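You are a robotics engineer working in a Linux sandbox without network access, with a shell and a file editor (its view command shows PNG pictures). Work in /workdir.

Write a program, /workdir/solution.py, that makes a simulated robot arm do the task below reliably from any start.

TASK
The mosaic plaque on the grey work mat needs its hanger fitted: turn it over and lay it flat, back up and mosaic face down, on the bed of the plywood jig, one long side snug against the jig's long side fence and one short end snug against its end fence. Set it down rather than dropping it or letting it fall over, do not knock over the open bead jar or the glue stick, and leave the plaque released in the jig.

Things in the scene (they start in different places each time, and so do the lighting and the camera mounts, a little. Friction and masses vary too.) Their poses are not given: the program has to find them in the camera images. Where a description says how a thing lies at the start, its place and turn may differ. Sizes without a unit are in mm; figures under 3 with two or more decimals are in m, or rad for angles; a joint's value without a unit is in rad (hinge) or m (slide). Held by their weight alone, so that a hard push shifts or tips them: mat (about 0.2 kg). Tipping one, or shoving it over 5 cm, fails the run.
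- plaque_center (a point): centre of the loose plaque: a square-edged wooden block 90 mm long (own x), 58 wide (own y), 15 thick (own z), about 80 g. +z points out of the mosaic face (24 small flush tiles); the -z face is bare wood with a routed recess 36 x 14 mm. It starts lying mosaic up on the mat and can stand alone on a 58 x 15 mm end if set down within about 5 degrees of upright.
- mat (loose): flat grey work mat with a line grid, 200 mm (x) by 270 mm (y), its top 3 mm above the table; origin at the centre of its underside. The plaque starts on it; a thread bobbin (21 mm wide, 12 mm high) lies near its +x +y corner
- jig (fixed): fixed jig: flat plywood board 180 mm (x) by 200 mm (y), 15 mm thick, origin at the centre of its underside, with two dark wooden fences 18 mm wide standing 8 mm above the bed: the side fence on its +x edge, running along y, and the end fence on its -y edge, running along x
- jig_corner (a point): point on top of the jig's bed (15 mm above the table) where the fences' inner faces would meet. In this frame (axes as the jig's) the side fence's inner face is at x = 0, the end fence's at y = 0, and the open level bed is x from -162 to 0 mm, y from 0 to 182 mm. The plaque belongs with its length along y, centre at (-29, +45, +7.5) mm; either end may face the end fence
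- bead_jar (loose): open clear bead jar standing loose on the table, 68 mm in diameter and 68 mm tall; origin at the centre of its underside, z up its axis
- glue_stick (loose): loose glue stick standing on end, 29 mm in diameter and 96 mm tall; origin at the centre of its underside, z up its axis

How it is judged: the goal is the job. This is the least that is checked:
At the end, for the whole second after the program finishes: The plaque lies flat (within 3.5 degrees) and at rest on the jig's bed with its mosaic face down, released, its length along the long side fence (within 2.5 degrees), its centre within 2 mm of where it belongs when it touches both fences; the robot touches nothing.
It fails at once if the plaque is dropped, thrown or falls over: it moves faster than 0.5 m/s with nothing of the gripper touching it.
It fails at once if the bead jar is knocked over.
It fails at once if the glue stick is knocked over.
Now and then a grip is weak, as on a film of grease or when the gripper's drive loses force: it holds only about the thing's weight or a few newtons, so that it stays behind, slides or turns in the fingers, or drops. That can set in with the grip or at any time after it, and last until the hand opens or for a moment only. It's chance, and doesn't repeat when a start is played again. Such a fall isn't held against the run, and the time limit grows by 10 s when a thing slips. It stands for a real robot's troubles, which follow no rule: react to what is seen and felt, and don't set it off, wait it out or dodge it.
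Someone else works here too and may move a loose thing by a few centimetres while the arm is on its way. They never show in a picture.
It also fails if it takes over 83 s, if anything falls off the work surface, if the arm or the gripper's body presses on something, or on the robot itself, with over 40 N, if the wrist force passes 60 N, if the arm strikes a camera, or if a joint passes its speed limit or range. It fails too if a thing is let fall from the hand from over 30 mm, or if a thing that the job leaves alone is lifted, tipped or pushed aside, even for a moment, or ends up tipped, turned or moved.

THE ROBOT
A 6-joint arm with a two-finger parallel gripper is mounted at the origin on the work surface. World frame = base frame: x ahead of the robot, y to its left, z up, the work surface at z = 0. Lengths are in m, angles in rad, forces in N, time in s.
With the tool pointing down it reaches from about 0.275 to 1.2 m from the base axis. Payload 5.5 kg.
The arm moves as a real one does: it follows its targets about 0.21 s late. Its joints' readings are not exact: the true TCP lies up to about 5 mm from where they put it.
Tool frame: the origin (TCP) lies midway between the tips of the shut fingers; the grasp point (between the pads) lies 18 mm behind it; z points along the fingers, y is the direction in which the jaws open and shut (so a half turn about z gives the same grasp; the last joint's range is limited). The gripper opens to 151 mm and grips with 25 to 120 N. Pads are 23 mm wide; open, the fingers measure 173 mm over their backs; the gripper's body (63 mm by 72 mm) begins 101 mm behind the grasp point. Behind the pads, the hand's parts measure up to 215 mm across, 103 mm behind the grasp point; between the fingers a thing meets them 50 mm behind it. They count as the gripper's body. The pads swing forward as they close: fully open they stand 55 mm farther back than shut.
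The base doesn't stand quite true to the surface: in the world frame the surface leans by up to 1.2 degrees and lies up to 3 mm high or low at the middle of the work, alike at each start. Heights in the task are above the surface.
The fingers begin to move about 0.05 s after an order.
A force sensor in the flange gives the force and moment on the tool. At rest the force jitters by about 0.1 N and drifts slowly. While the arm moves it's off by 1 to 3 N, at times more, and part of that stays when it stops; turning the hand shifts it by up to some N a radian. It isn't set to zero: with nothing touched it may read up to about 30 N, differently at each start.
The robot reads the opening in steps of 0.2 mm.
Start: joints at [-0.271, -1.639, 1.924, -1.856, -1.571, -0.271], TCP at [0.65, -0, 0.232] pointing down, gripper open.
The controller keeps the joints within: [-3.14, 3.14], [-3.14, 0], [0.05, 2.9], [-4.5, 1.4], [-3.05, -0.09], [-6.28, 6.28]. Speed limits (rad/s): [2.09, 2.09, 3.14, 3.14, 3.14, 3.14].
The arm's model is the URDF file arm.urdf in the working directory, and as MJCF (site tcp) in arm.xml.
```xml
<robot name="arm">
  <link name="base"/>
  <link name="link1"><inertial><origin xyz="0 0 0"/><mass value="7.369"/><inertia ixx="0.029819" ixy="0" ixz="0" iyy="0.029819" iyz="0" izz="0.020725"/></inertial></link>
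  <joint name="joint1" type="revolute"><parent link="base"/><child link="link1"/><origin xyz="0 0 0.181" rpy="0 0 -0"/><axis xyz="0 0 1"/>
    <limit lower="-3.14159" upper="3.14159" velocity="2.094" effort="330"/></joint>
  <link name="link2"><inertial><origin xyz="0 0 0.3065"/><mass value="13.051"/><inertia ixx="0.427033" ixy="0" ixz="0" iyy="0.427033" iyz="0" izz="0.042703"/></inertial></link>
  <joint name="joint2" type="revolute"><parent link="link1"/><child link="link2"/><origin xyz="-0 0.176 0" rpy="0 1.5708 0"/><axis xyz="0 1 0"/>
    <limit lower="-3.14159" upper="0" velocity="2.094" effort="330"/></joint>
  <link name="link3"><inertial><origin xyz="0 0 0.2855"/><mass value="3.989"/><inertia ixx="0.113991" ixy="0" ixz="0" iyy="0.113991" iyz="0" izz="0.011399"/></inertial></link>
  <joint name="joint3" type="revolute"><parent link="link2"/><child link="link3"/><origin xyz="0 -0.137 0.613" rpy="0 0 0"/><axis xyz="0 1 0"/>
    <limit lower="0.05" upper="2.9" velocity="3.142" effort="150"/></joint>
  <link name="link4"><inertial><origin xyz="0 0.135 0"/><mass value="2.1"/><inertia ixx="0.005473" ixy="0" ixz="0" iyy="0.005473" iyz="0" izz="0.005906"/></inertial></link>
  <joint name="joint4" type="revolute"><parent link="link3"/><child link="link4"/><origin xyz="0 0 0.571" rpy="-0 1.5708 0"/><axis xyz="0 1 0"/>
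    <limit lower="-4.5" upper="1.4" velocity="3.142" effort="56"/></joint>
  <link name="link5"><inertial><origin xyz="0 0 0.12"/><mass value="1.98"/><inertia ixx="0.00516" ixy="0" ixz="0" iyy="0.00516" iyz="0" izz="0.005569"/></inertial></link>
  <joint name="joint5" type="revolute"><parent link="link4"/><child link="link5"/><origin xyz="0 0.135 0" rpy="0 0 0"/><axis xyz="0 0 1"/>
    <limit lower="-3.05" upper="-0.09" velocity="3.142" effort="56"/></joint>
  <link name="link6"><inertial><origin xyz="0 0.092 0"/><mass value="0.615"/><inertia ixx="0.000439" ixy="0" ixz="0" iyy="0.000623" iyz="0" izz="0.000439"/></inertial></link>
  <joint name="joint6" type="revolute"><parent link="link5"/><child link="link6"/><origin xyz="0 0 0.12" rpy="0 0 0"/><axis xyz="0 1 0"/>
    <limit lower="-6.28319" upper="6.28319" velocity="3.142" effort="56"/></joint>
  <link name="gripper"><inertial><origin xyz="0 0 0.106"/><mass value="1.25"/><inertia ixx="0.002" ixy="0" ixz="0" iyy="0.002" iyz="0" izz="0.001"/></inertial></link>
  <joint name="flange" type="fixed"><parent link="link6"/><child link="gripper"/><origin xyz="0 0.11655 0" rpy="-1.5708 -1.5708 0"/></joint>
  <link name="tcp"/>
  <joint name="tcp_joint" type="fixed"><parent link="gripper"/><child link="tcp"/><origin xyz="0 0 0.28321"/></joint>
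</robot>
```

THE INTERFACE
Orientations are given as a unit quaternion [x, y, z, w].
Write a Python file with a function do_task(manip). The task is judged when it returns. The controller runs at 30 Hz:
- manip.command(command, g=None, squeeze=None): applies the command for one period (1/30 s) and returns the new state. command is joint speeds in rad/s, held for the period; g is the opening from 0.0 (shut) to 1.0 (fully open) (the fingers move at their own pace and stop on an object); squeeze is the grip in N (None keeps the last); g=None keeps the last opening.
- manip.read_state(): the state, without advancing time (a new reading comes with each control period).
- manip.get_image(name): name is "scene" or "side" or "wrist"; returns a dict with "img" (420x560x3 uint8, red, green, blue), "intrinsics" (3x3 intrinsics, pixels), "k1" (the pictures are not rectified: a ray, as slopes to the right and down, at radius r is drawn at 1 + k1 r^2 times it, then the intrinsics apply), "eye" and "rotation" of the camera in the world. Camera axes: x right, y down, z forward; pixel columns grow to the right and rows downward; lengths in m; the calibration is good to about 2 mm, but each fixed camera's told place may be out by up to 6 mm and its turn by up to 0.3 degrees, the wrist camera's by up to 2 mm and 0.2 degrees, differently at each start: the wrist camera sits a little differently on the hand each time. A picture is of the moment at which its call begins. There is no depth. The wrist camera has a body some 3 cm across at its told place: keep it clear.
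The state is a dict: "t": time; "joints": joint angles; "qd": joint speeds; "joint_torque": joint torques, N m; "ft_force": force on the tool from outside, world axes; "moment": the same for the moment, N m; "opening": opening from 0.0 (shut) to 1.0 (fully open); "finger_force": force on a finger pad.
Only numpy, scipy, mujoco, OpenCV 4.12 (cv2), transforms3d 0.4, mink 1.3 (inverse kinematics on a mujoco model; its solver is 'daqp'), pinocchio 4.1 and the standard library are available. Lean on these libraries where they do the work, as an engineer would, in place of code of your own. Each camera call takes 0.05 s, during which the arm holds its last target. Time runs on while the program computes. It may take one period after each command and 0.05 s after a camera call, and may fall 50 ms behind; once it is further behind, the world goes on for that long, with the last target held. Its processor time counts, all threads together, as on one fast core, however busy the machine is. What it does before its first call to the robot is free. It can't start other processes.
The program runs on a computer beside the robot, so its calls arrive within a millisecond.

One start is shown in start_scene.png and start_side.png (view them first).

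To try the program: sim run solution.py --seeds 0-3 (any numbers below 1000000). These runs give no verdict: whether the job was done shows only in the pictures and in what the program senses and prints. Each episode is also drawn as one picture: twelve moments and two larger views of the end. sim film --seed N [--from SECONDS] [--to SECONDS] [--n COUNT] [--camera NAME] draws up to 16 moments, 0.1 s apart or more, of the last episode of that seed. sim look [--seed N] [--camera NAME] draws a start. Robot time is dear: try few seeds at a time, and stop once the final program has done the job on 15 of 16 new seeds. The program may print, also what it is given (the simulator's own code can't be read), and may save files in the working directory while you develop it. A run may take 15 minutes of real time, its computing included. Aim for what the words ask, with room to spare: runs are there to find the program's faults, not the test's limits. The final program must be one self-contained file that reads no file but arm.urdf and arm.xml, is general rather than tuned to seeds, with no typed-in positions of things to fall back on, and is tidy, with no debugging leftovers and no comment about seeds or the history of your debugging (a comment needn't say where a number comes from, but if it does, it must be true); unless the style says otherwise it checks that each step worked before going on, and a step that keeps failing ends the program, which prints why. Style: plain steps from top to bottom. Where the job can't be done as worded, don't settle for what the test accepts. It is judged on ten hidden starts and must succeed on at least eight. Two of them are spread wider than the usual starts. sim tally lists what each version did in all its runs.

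View /workdir/start_scene.png

View /workdir/start_side.png

```bash
cd /workdir; ls -la; cat arm.xml; sim --help; nproc
```

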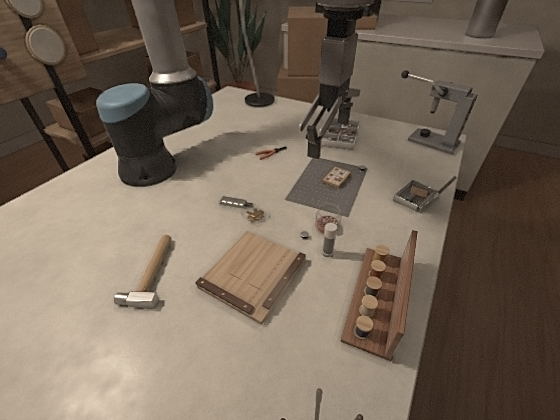

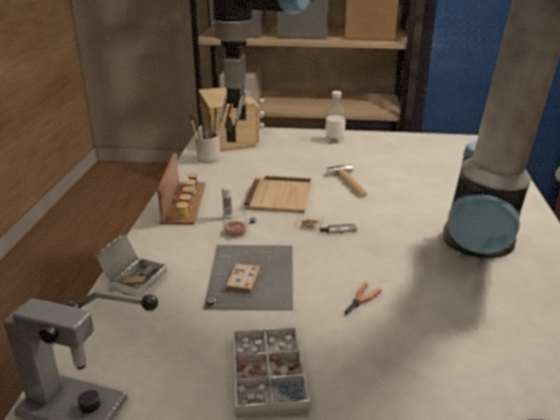

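```text
total 632
drwxr-xr-x  3 agent agent   4096 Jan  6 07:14 .
drwxr-xr-x 23 root  root    4096 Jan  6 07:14 ..
-rw-r--r--  1 agent agent   2863 Jan  1  1970 arm.urdf
-rw-r--r--  1 agent agent   1917 Jan  1  1970 arm.xml
drwxr-xr-x  2 agent agent   4096 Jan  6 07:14 pics
-rw-r--r--  1 agent agent 329861 Jan  1  1970 start_scene.png
-rw-r--r--  1 agent agent 293923 Jan  1  1970 start_side.png
<mujoco model="arm">
  <compiler angle="radian" eulerseq="XYZ"/>
  <worldbody>
    <body name="link1" pos="0 0 0.181" euler="0 0 -0">
      <joint name="joint1" axis="0 0 1" range="-3.14159 3.14159" armature="7.42"/>
      <inertial pos="0 0 0" mass="7.369" fullinertia="0.029819 0.029819 0.020725 0 0 0"/>
      <body name="link2" pos="-0 0.176 0" euler="0 1.5708 0">
        <joint name="joint2" axis="0 1 0" range="-3.14159 0" armature="7.43"/>
        <inertial pos="0 0 0.3065" mass="13.051" fullinertia="0.427033 0.427033 0.042703 0 0 0"/>
        <body name="link3" pos="0 -0.137 0.613" euler="0 0 0">
          <joint name="joint3" axis="0 1 0" range="0.05 2.9" armature="2.79"/>
          <inertial pos="0 0 0.2855" mass="3.989" fullinertia="0.113991 0.113991 0.011399 0 0 0"/>
          <body name="link4" pos="0 0 0.571" euler="-0 1.5708 0">
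            <joint name="joint4" axis="0 1 0" range="-4.5 1.4" armature="0.85"/>
            <inertial pos="0 0.135 0" mass="2.1" fullinertia="0.005473 0.005473 0.005906 0 0 0"/>
            <body name="link5" pos="0 0.135 0" euler="0 0 0">
              <joint name="joint5" axis="0 0 1" range="-3.05 -0.09" armature="0.842"/>
              <inertial pos="0 0 0.12" mass="1.98" fullinertia="0.00516 0.00516 0.005569 0 0 0"/>
              <body name="link6" pos="0 0 0.12" euler="0 0 0">
                <joint name="joint6" axis="0 1 0" range="-6.28319 6.28319" armature="0.833"/>
                <inertial pos="0 0.092 0" mass="0.615" fullinertia="0.000439 0.000623 0.000439 0 0 0"/>
                <body name="gripper" pos="0 0.11655 0" euler="-1.5708 -1.5708 0">
                  <inertial pos="0 0 0.106" mass="1.25" diaginertia="0.002 0.002 0.001"/>
                  <site name="tcp" pos="0 0 0.28321"/>
                </body>
              </body>
            </body>
          </body>
        </body>
      </body>
    </body>
  </worldbody>
</mujoco>usage: sim [-h] {run,look,film,tally} ...

positional arguments:
  {run,look,film,tally}

options:
  -h, --help            show this help message and exit
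4
```

```bash
cd /workdir; for c in run look film tally; do sim $c --help; done; ls pics; sim look --seed 1; sim look --seed 1 --camera wrist; ls pics; which python python3; python3 -c "import cv2,mujoco,scipy,matplotlib;print(1)"
```

```text
usage: sim run [-h] [--seeds SEEDS] [--film] program

positional arguments:
  program

options:
  -h, --help     show this help message and exit
  --seeds SEEDS
  --film
usage: sim look [-h] [--seed SEED] [--camera CAMERA]

options:
  -h, --help       show this help message and exit
  --seed SEED
  --camera CAMERA
usage: sim film [-h] [--seed SEED] [--from START] [--to STOP] [--n N]
                [--camera CAMERA]

options:
  -h, --help       show this help message and exit
  --seed SEED
  --from START
  --to STOP
  --n N
  --camera CAMERA
usage: sim tally [-h] [program]

positional arguments:
  program

options:
  -h, --help  show this help message and exit
picture: /workdir/pics/look_1.png
picture: /workdir/pics/look_2.png
look_1.png
look_2.png
/bin/python
/bin/python3
Traceback (most recent call last):
  File "<string>", line 1, in <module>
    import cv2,mujoco,scipy,matplotlib;print(1)
    ^^^^^^^^^^^^^^^^^^^^^^^^^^^^^^^^^^
ModuleNotFoundError: No module named 'matplotlib'
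```

View /workdir/pics/look_1.png

View /workdir/pics/look_2.png

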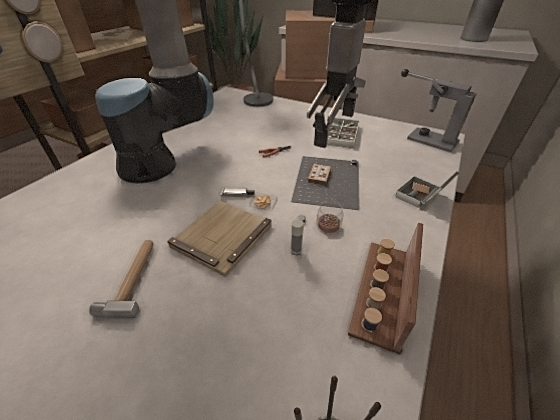

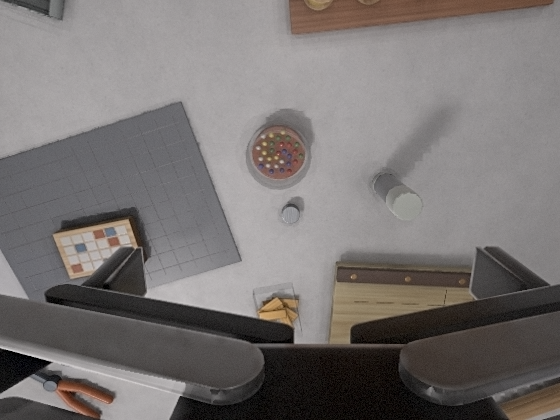

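```bash
cd /workdir; mkdir -p dev data; cat > dev/probe0.py <<'E'
import numpy as np, pickle, time, os
def do_task(manip):
    s=manip.read_state()
    d={n:manip.get_image(n) for n in ("scene","side","wrist")}
    n=len([f for f in os.listdir('data') if f.startswith('start_')])
    pickle.dump((s,d),open(f'data/start_{time.time():.3f}.pkl','wb'))
    np.set_printoptions(precision=4,suppress=True)
    print(s)
    for k,v in d.items(): print(k,{a:b for a,b in v.items() if a!='img'})
E
sim run dev/probe0.py --seeds 0-1; ls data pics
for s in 2 3 4 5 6 7 8 9 10 11 12 13; do sim look --seed $s --camera scene; done; ls pics
```

```text
seed 0: ran (1.45 s)
  peaks (forces smoothed over 0.04 s; joint_speed as a share of its limit): {'wrist_N': 0.04, 'joint_speed': 0.0}
  printed:
    {'t': 0.0, 'joints': array([-0.271 , -1.6387,  1.9242, -1.8563, -1.5708, -0.271 ]), 'qd': array([ 0.0002, -0.0004, -0.0014,  0.0001, -0.0011,  0.0002]), 'joint_torque': array([ -0.5045, -39.6456, -47.2395,  -4.5682,  -0.0198,   0.0121]), 'ft_force': array([ 2.6419,  4.2798, -7.1178]), 'moment': array([ 0.0791, -0.073 , -0.0139]), 'finger_force': 0.0, 'opening': 1.0001923076923076}
    scene {'intrinsics': array([[301.1459,   0.    , 281.1744],
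           [  0.    , 301.1459, 213.3499],
           [  0.    ,   0.    ,   1.    ]]), 'k1': 0.012880023901167227, 'eye': array([ 0.824 , -0.5543,  0.5928]), 'rotation': array([ 0.8903,  0.2284, -0.0986, -0.3813])}
    side {'intrinsics': array([[567.3356,   0.    , 280.1323],
           [  0.    , 567.3356, 203.9979],
           [  0.    ,   0.    ,   1.    ]]), 'k1': -0.02229336173821104, 'eye': array([0.3863, 1.3325, 0.7753]), 'rotation': array([-0.0627,  0.8544, -0.5152,  0.0243])}
    wrist {'intrinsics': array([[396.9814,   0.    , 284.2763],
           [  0.    , 396.9814, 210.5883],
           [  0.    ,   0.    ,   1.    ]]), 'k1': 0.03637883076553964, 'eye': array([0.7306, 0.0115, 0.4553]), 'rotation': array([ 0.699 , -0.6989, -0.1071,  0.107 ])}
seed 1: ran (1.45 s)
  peaks (forces smoothed over 0.04 s; joint_speed as a share of its limit): {'wrist_N': 0.04, 'joint_speed': 0.0}
  printed:
    {'t': 0.0, 'joints': array([-0.271 , -1.6387,  1.9242, -1.8563, -1.5708, -0.271 ]), 'qd': array([-0.0004, -0.    , -0.0012,  0.0004,  0.0007,  0.001 ]), 'joint_torque': array([ -0.4979, -39.6852, -47.2246,  -4.5637,   0.0136,   0.0281]), 'ft_force': array([ 0.4169, -4.6489, -1.8508]), 'moment': array([-0.0097,  0.0312, -0.0701]), 'finger_force': 0.0, 'opening': 1.0001923076923076}
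    scene {'intrinsics': array([[301.1459,   0.    , 281.1744],
           [  0.    , 301.1459, 213.3499],
           [  0.    ,   0.    ,   1.    ]]), 'k1': 0.012880023901167227, 'eye': array([ 0.8265, -0.5754,  0.5542]), 'rotation': array([ 0.8806,  0.2208, -0.0992, -0.4074])}
    side {'intrinsics': array([[567.3356,   0.    , 280.1323],
           [  0.    , 567.3356, 203.9979],
           [  0.    ,   0.    ,   1.    ]]), 'k1': -0.02229336173821104, 'eye': array([0.386 , 1.3467, 0.7899]), 'rotation': array([-0.0434,  0.857 , -0.5124,  0.0342])}
    wrist {'intrinsics': array([[396.9814,   0.    , 284.2763],
           [  0.    , 396.9814, 210.5883],
           [  0.    ,   0.    ,   1.    ]]), 'k1': 0.03637883076553964, 'eye': array([0.7306, 0.0115, 0.4553]), 'rotation': array([ 0.699 , -0.6989, -0.1071,  0.107 ])}
2 run
data:
start_1799219764.698.pkl
start_1799219766.166.pkl

pics:
look_1.png
look_2.png
picture: /workdir/pics/look_3.png
picture: /workdir/pics/look_4.png
picture: /workdir/pics/look_5.png
picture: /workdir/pics/look_6.png
picture: /workdir/pics/look_7.png
picture: /workdir/pics/look_8.png
picture: /workdir/pics/look_9.png
picture: /workdir/pics/look_10.png
picture: /workdir/pics/look_11.png
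picture: /workdir/pics/look_12.png
picture: /workdir/pics/look_13.png
picture: /workdir/pics/look_14.png
look_1.png
look_10.png
look_11.png
look_12.png
look_13.png
look_14.png
look_2.png
look_3.png
look_4.png
look_5.png
look_6.png
look_7.png
look_8.png
look_9.png
```

```bash
cd /workdir; cat > dev/mont.py <<'E'
import cv2,sys,numpy as np
def mont(ims,c,out):
    ims=list(ims)
    while len(ims)%c: ims.append(np.zeros_like(ims[0]))
    cv2.imwrite(out,np.vstack([np.hstack(ims[i:i+c]) for i in range(0,len(ims),c)]))
E
python3 -c "
import sys;sys.path.insert(0,'dev')
from mont import *
mont([cv2.resize(cv2.imread(f'pics/look_{i}.png')[90:370,120:480],None,fx=1.4,fy=1.4) for i in range(3,15)],4,'data/m.png')"
```

View /workdir/data/m.png

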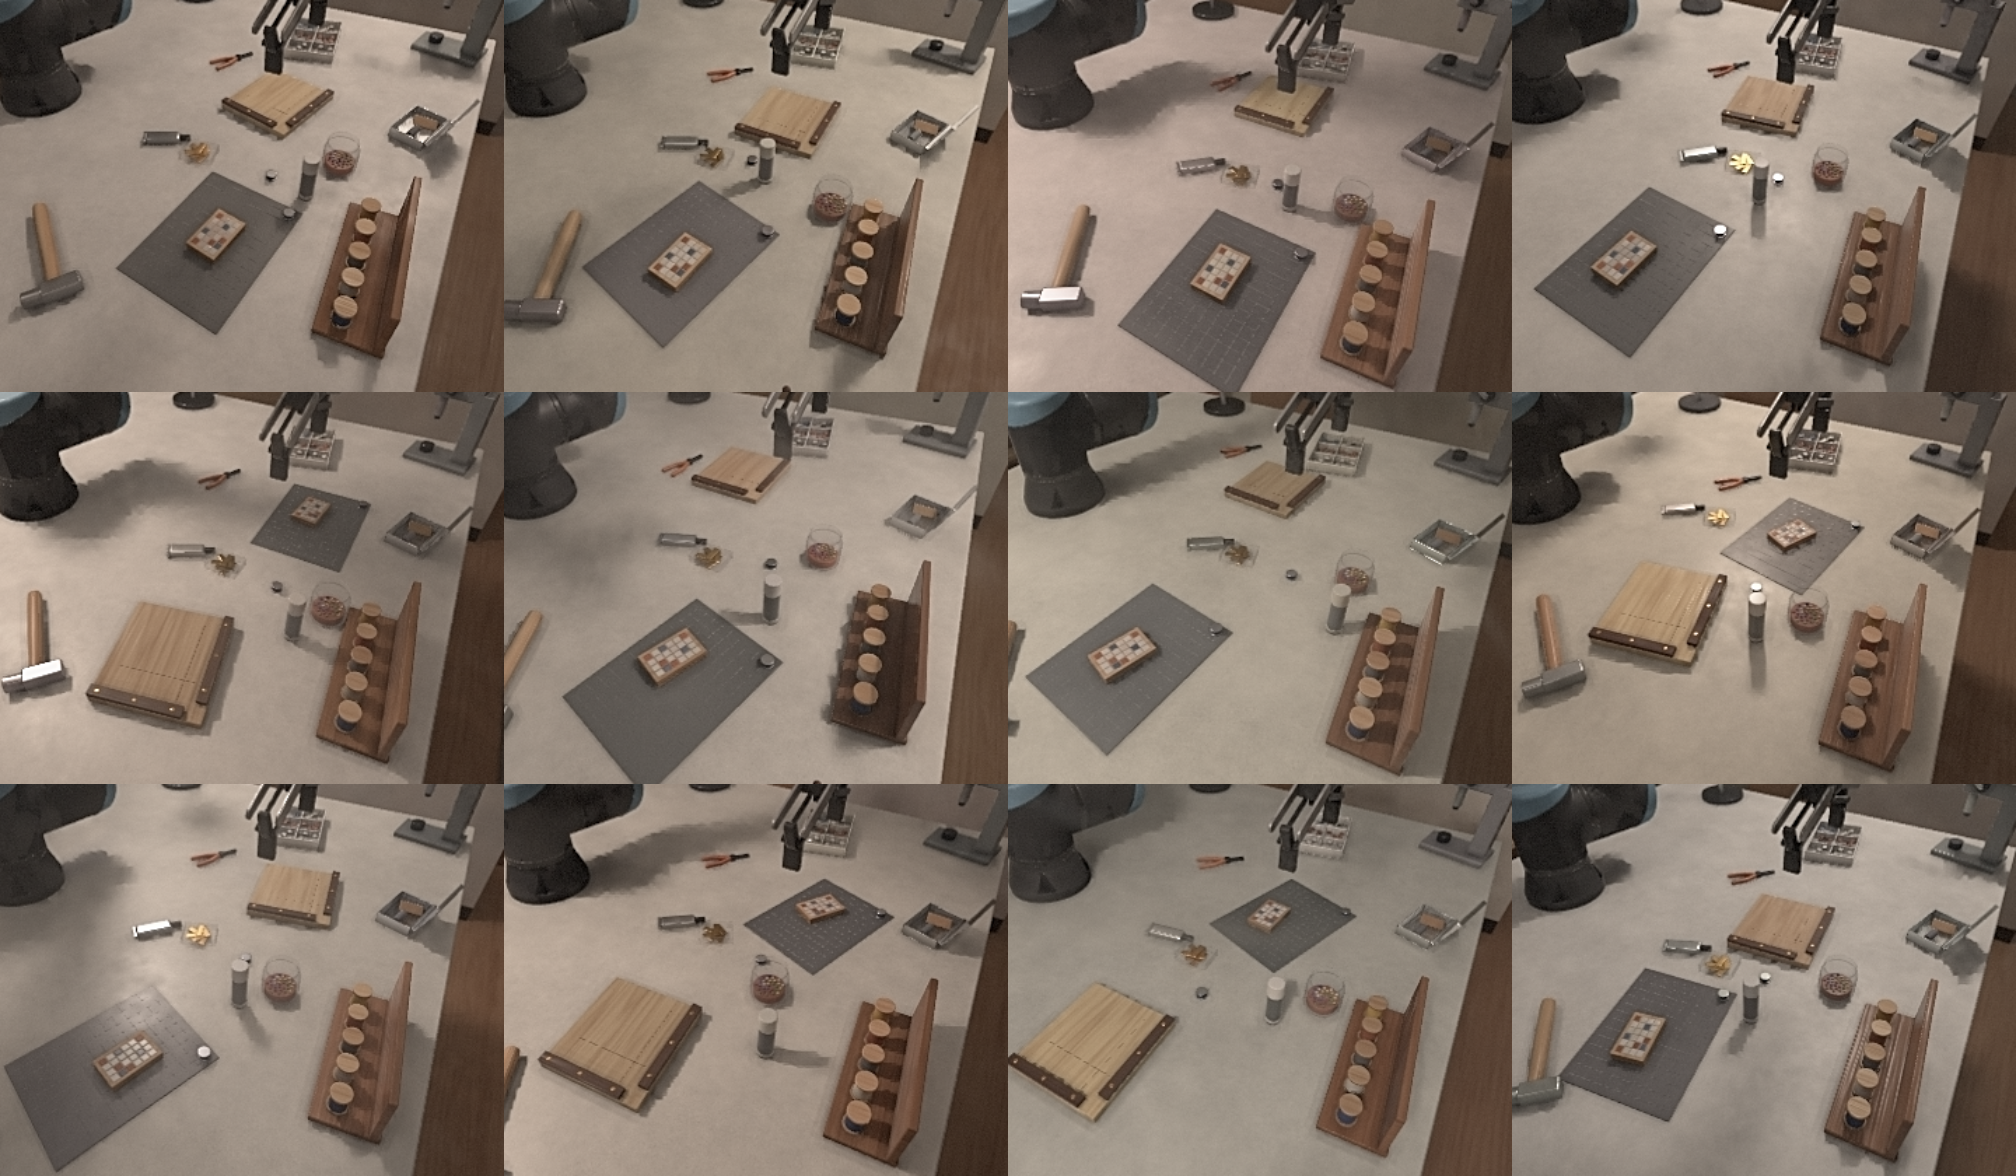

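```bash
cd /workdir; cat > dev/util.py <<'E'
import numpy as np, cv2, pickle, glob
from scipy.spatial.transform import Rotation as Rot
from mont import mont
def proj(c,P):
    R=Rot.from_quat(c['rotation']).as_matrix(); p=(P-c['eye'])@R
    s=p[...,:2]/p[...,2:]; s=s*(1+c['k1']*(s**2).sum(-1,keepdims=True)); K=c['intrinsics']
    return s*K[0,0]+K[:2,2]
def ortho(c,z=0,x=(1.0,0.2),y=(0.55,-0.55),r=0.001,grid=True):
    X,Y=np.meshgrid(np.arange(x[0],x[1],-r),np.arange(y[0],y[1],-r),indexing='ij')
    uv=proj(c,np.stack([X,Y,X*0+z],-1)).astype(np.float32)
    o=cv2.remap(c['img'][...,::-1].copy(),uv[...,0],uv[...,1],cv2.INTER_CUBIC)
    if grid:
      for gx in np.arange(0.2,1.01,.1):
        for gy in np.arange(-.5,.51,.1):
            p=(int((y[0]-gy)/r),int((x[0]-gx)/r)); cv2.circle(o,p,2,(0,0,255),-1)
            if abs(gy)<.01 or abs(gx-.3)<.01: cv2.putText(o,f'{gx:.1f},{gy:.1f}',p,0,.4,(255,0,0))
    return o
E
cd dev; python3 -c "
from util import *
ims=[]
for f in sorted(glob.glob('../data/start_*')):
    s,d=pickle.load(open(f,'rb')); ims+= [ortho(d['scene']),ortho(d['side'])]
mont(ims,2,'../data/m.png')"
```

View /workdir/data/m.png

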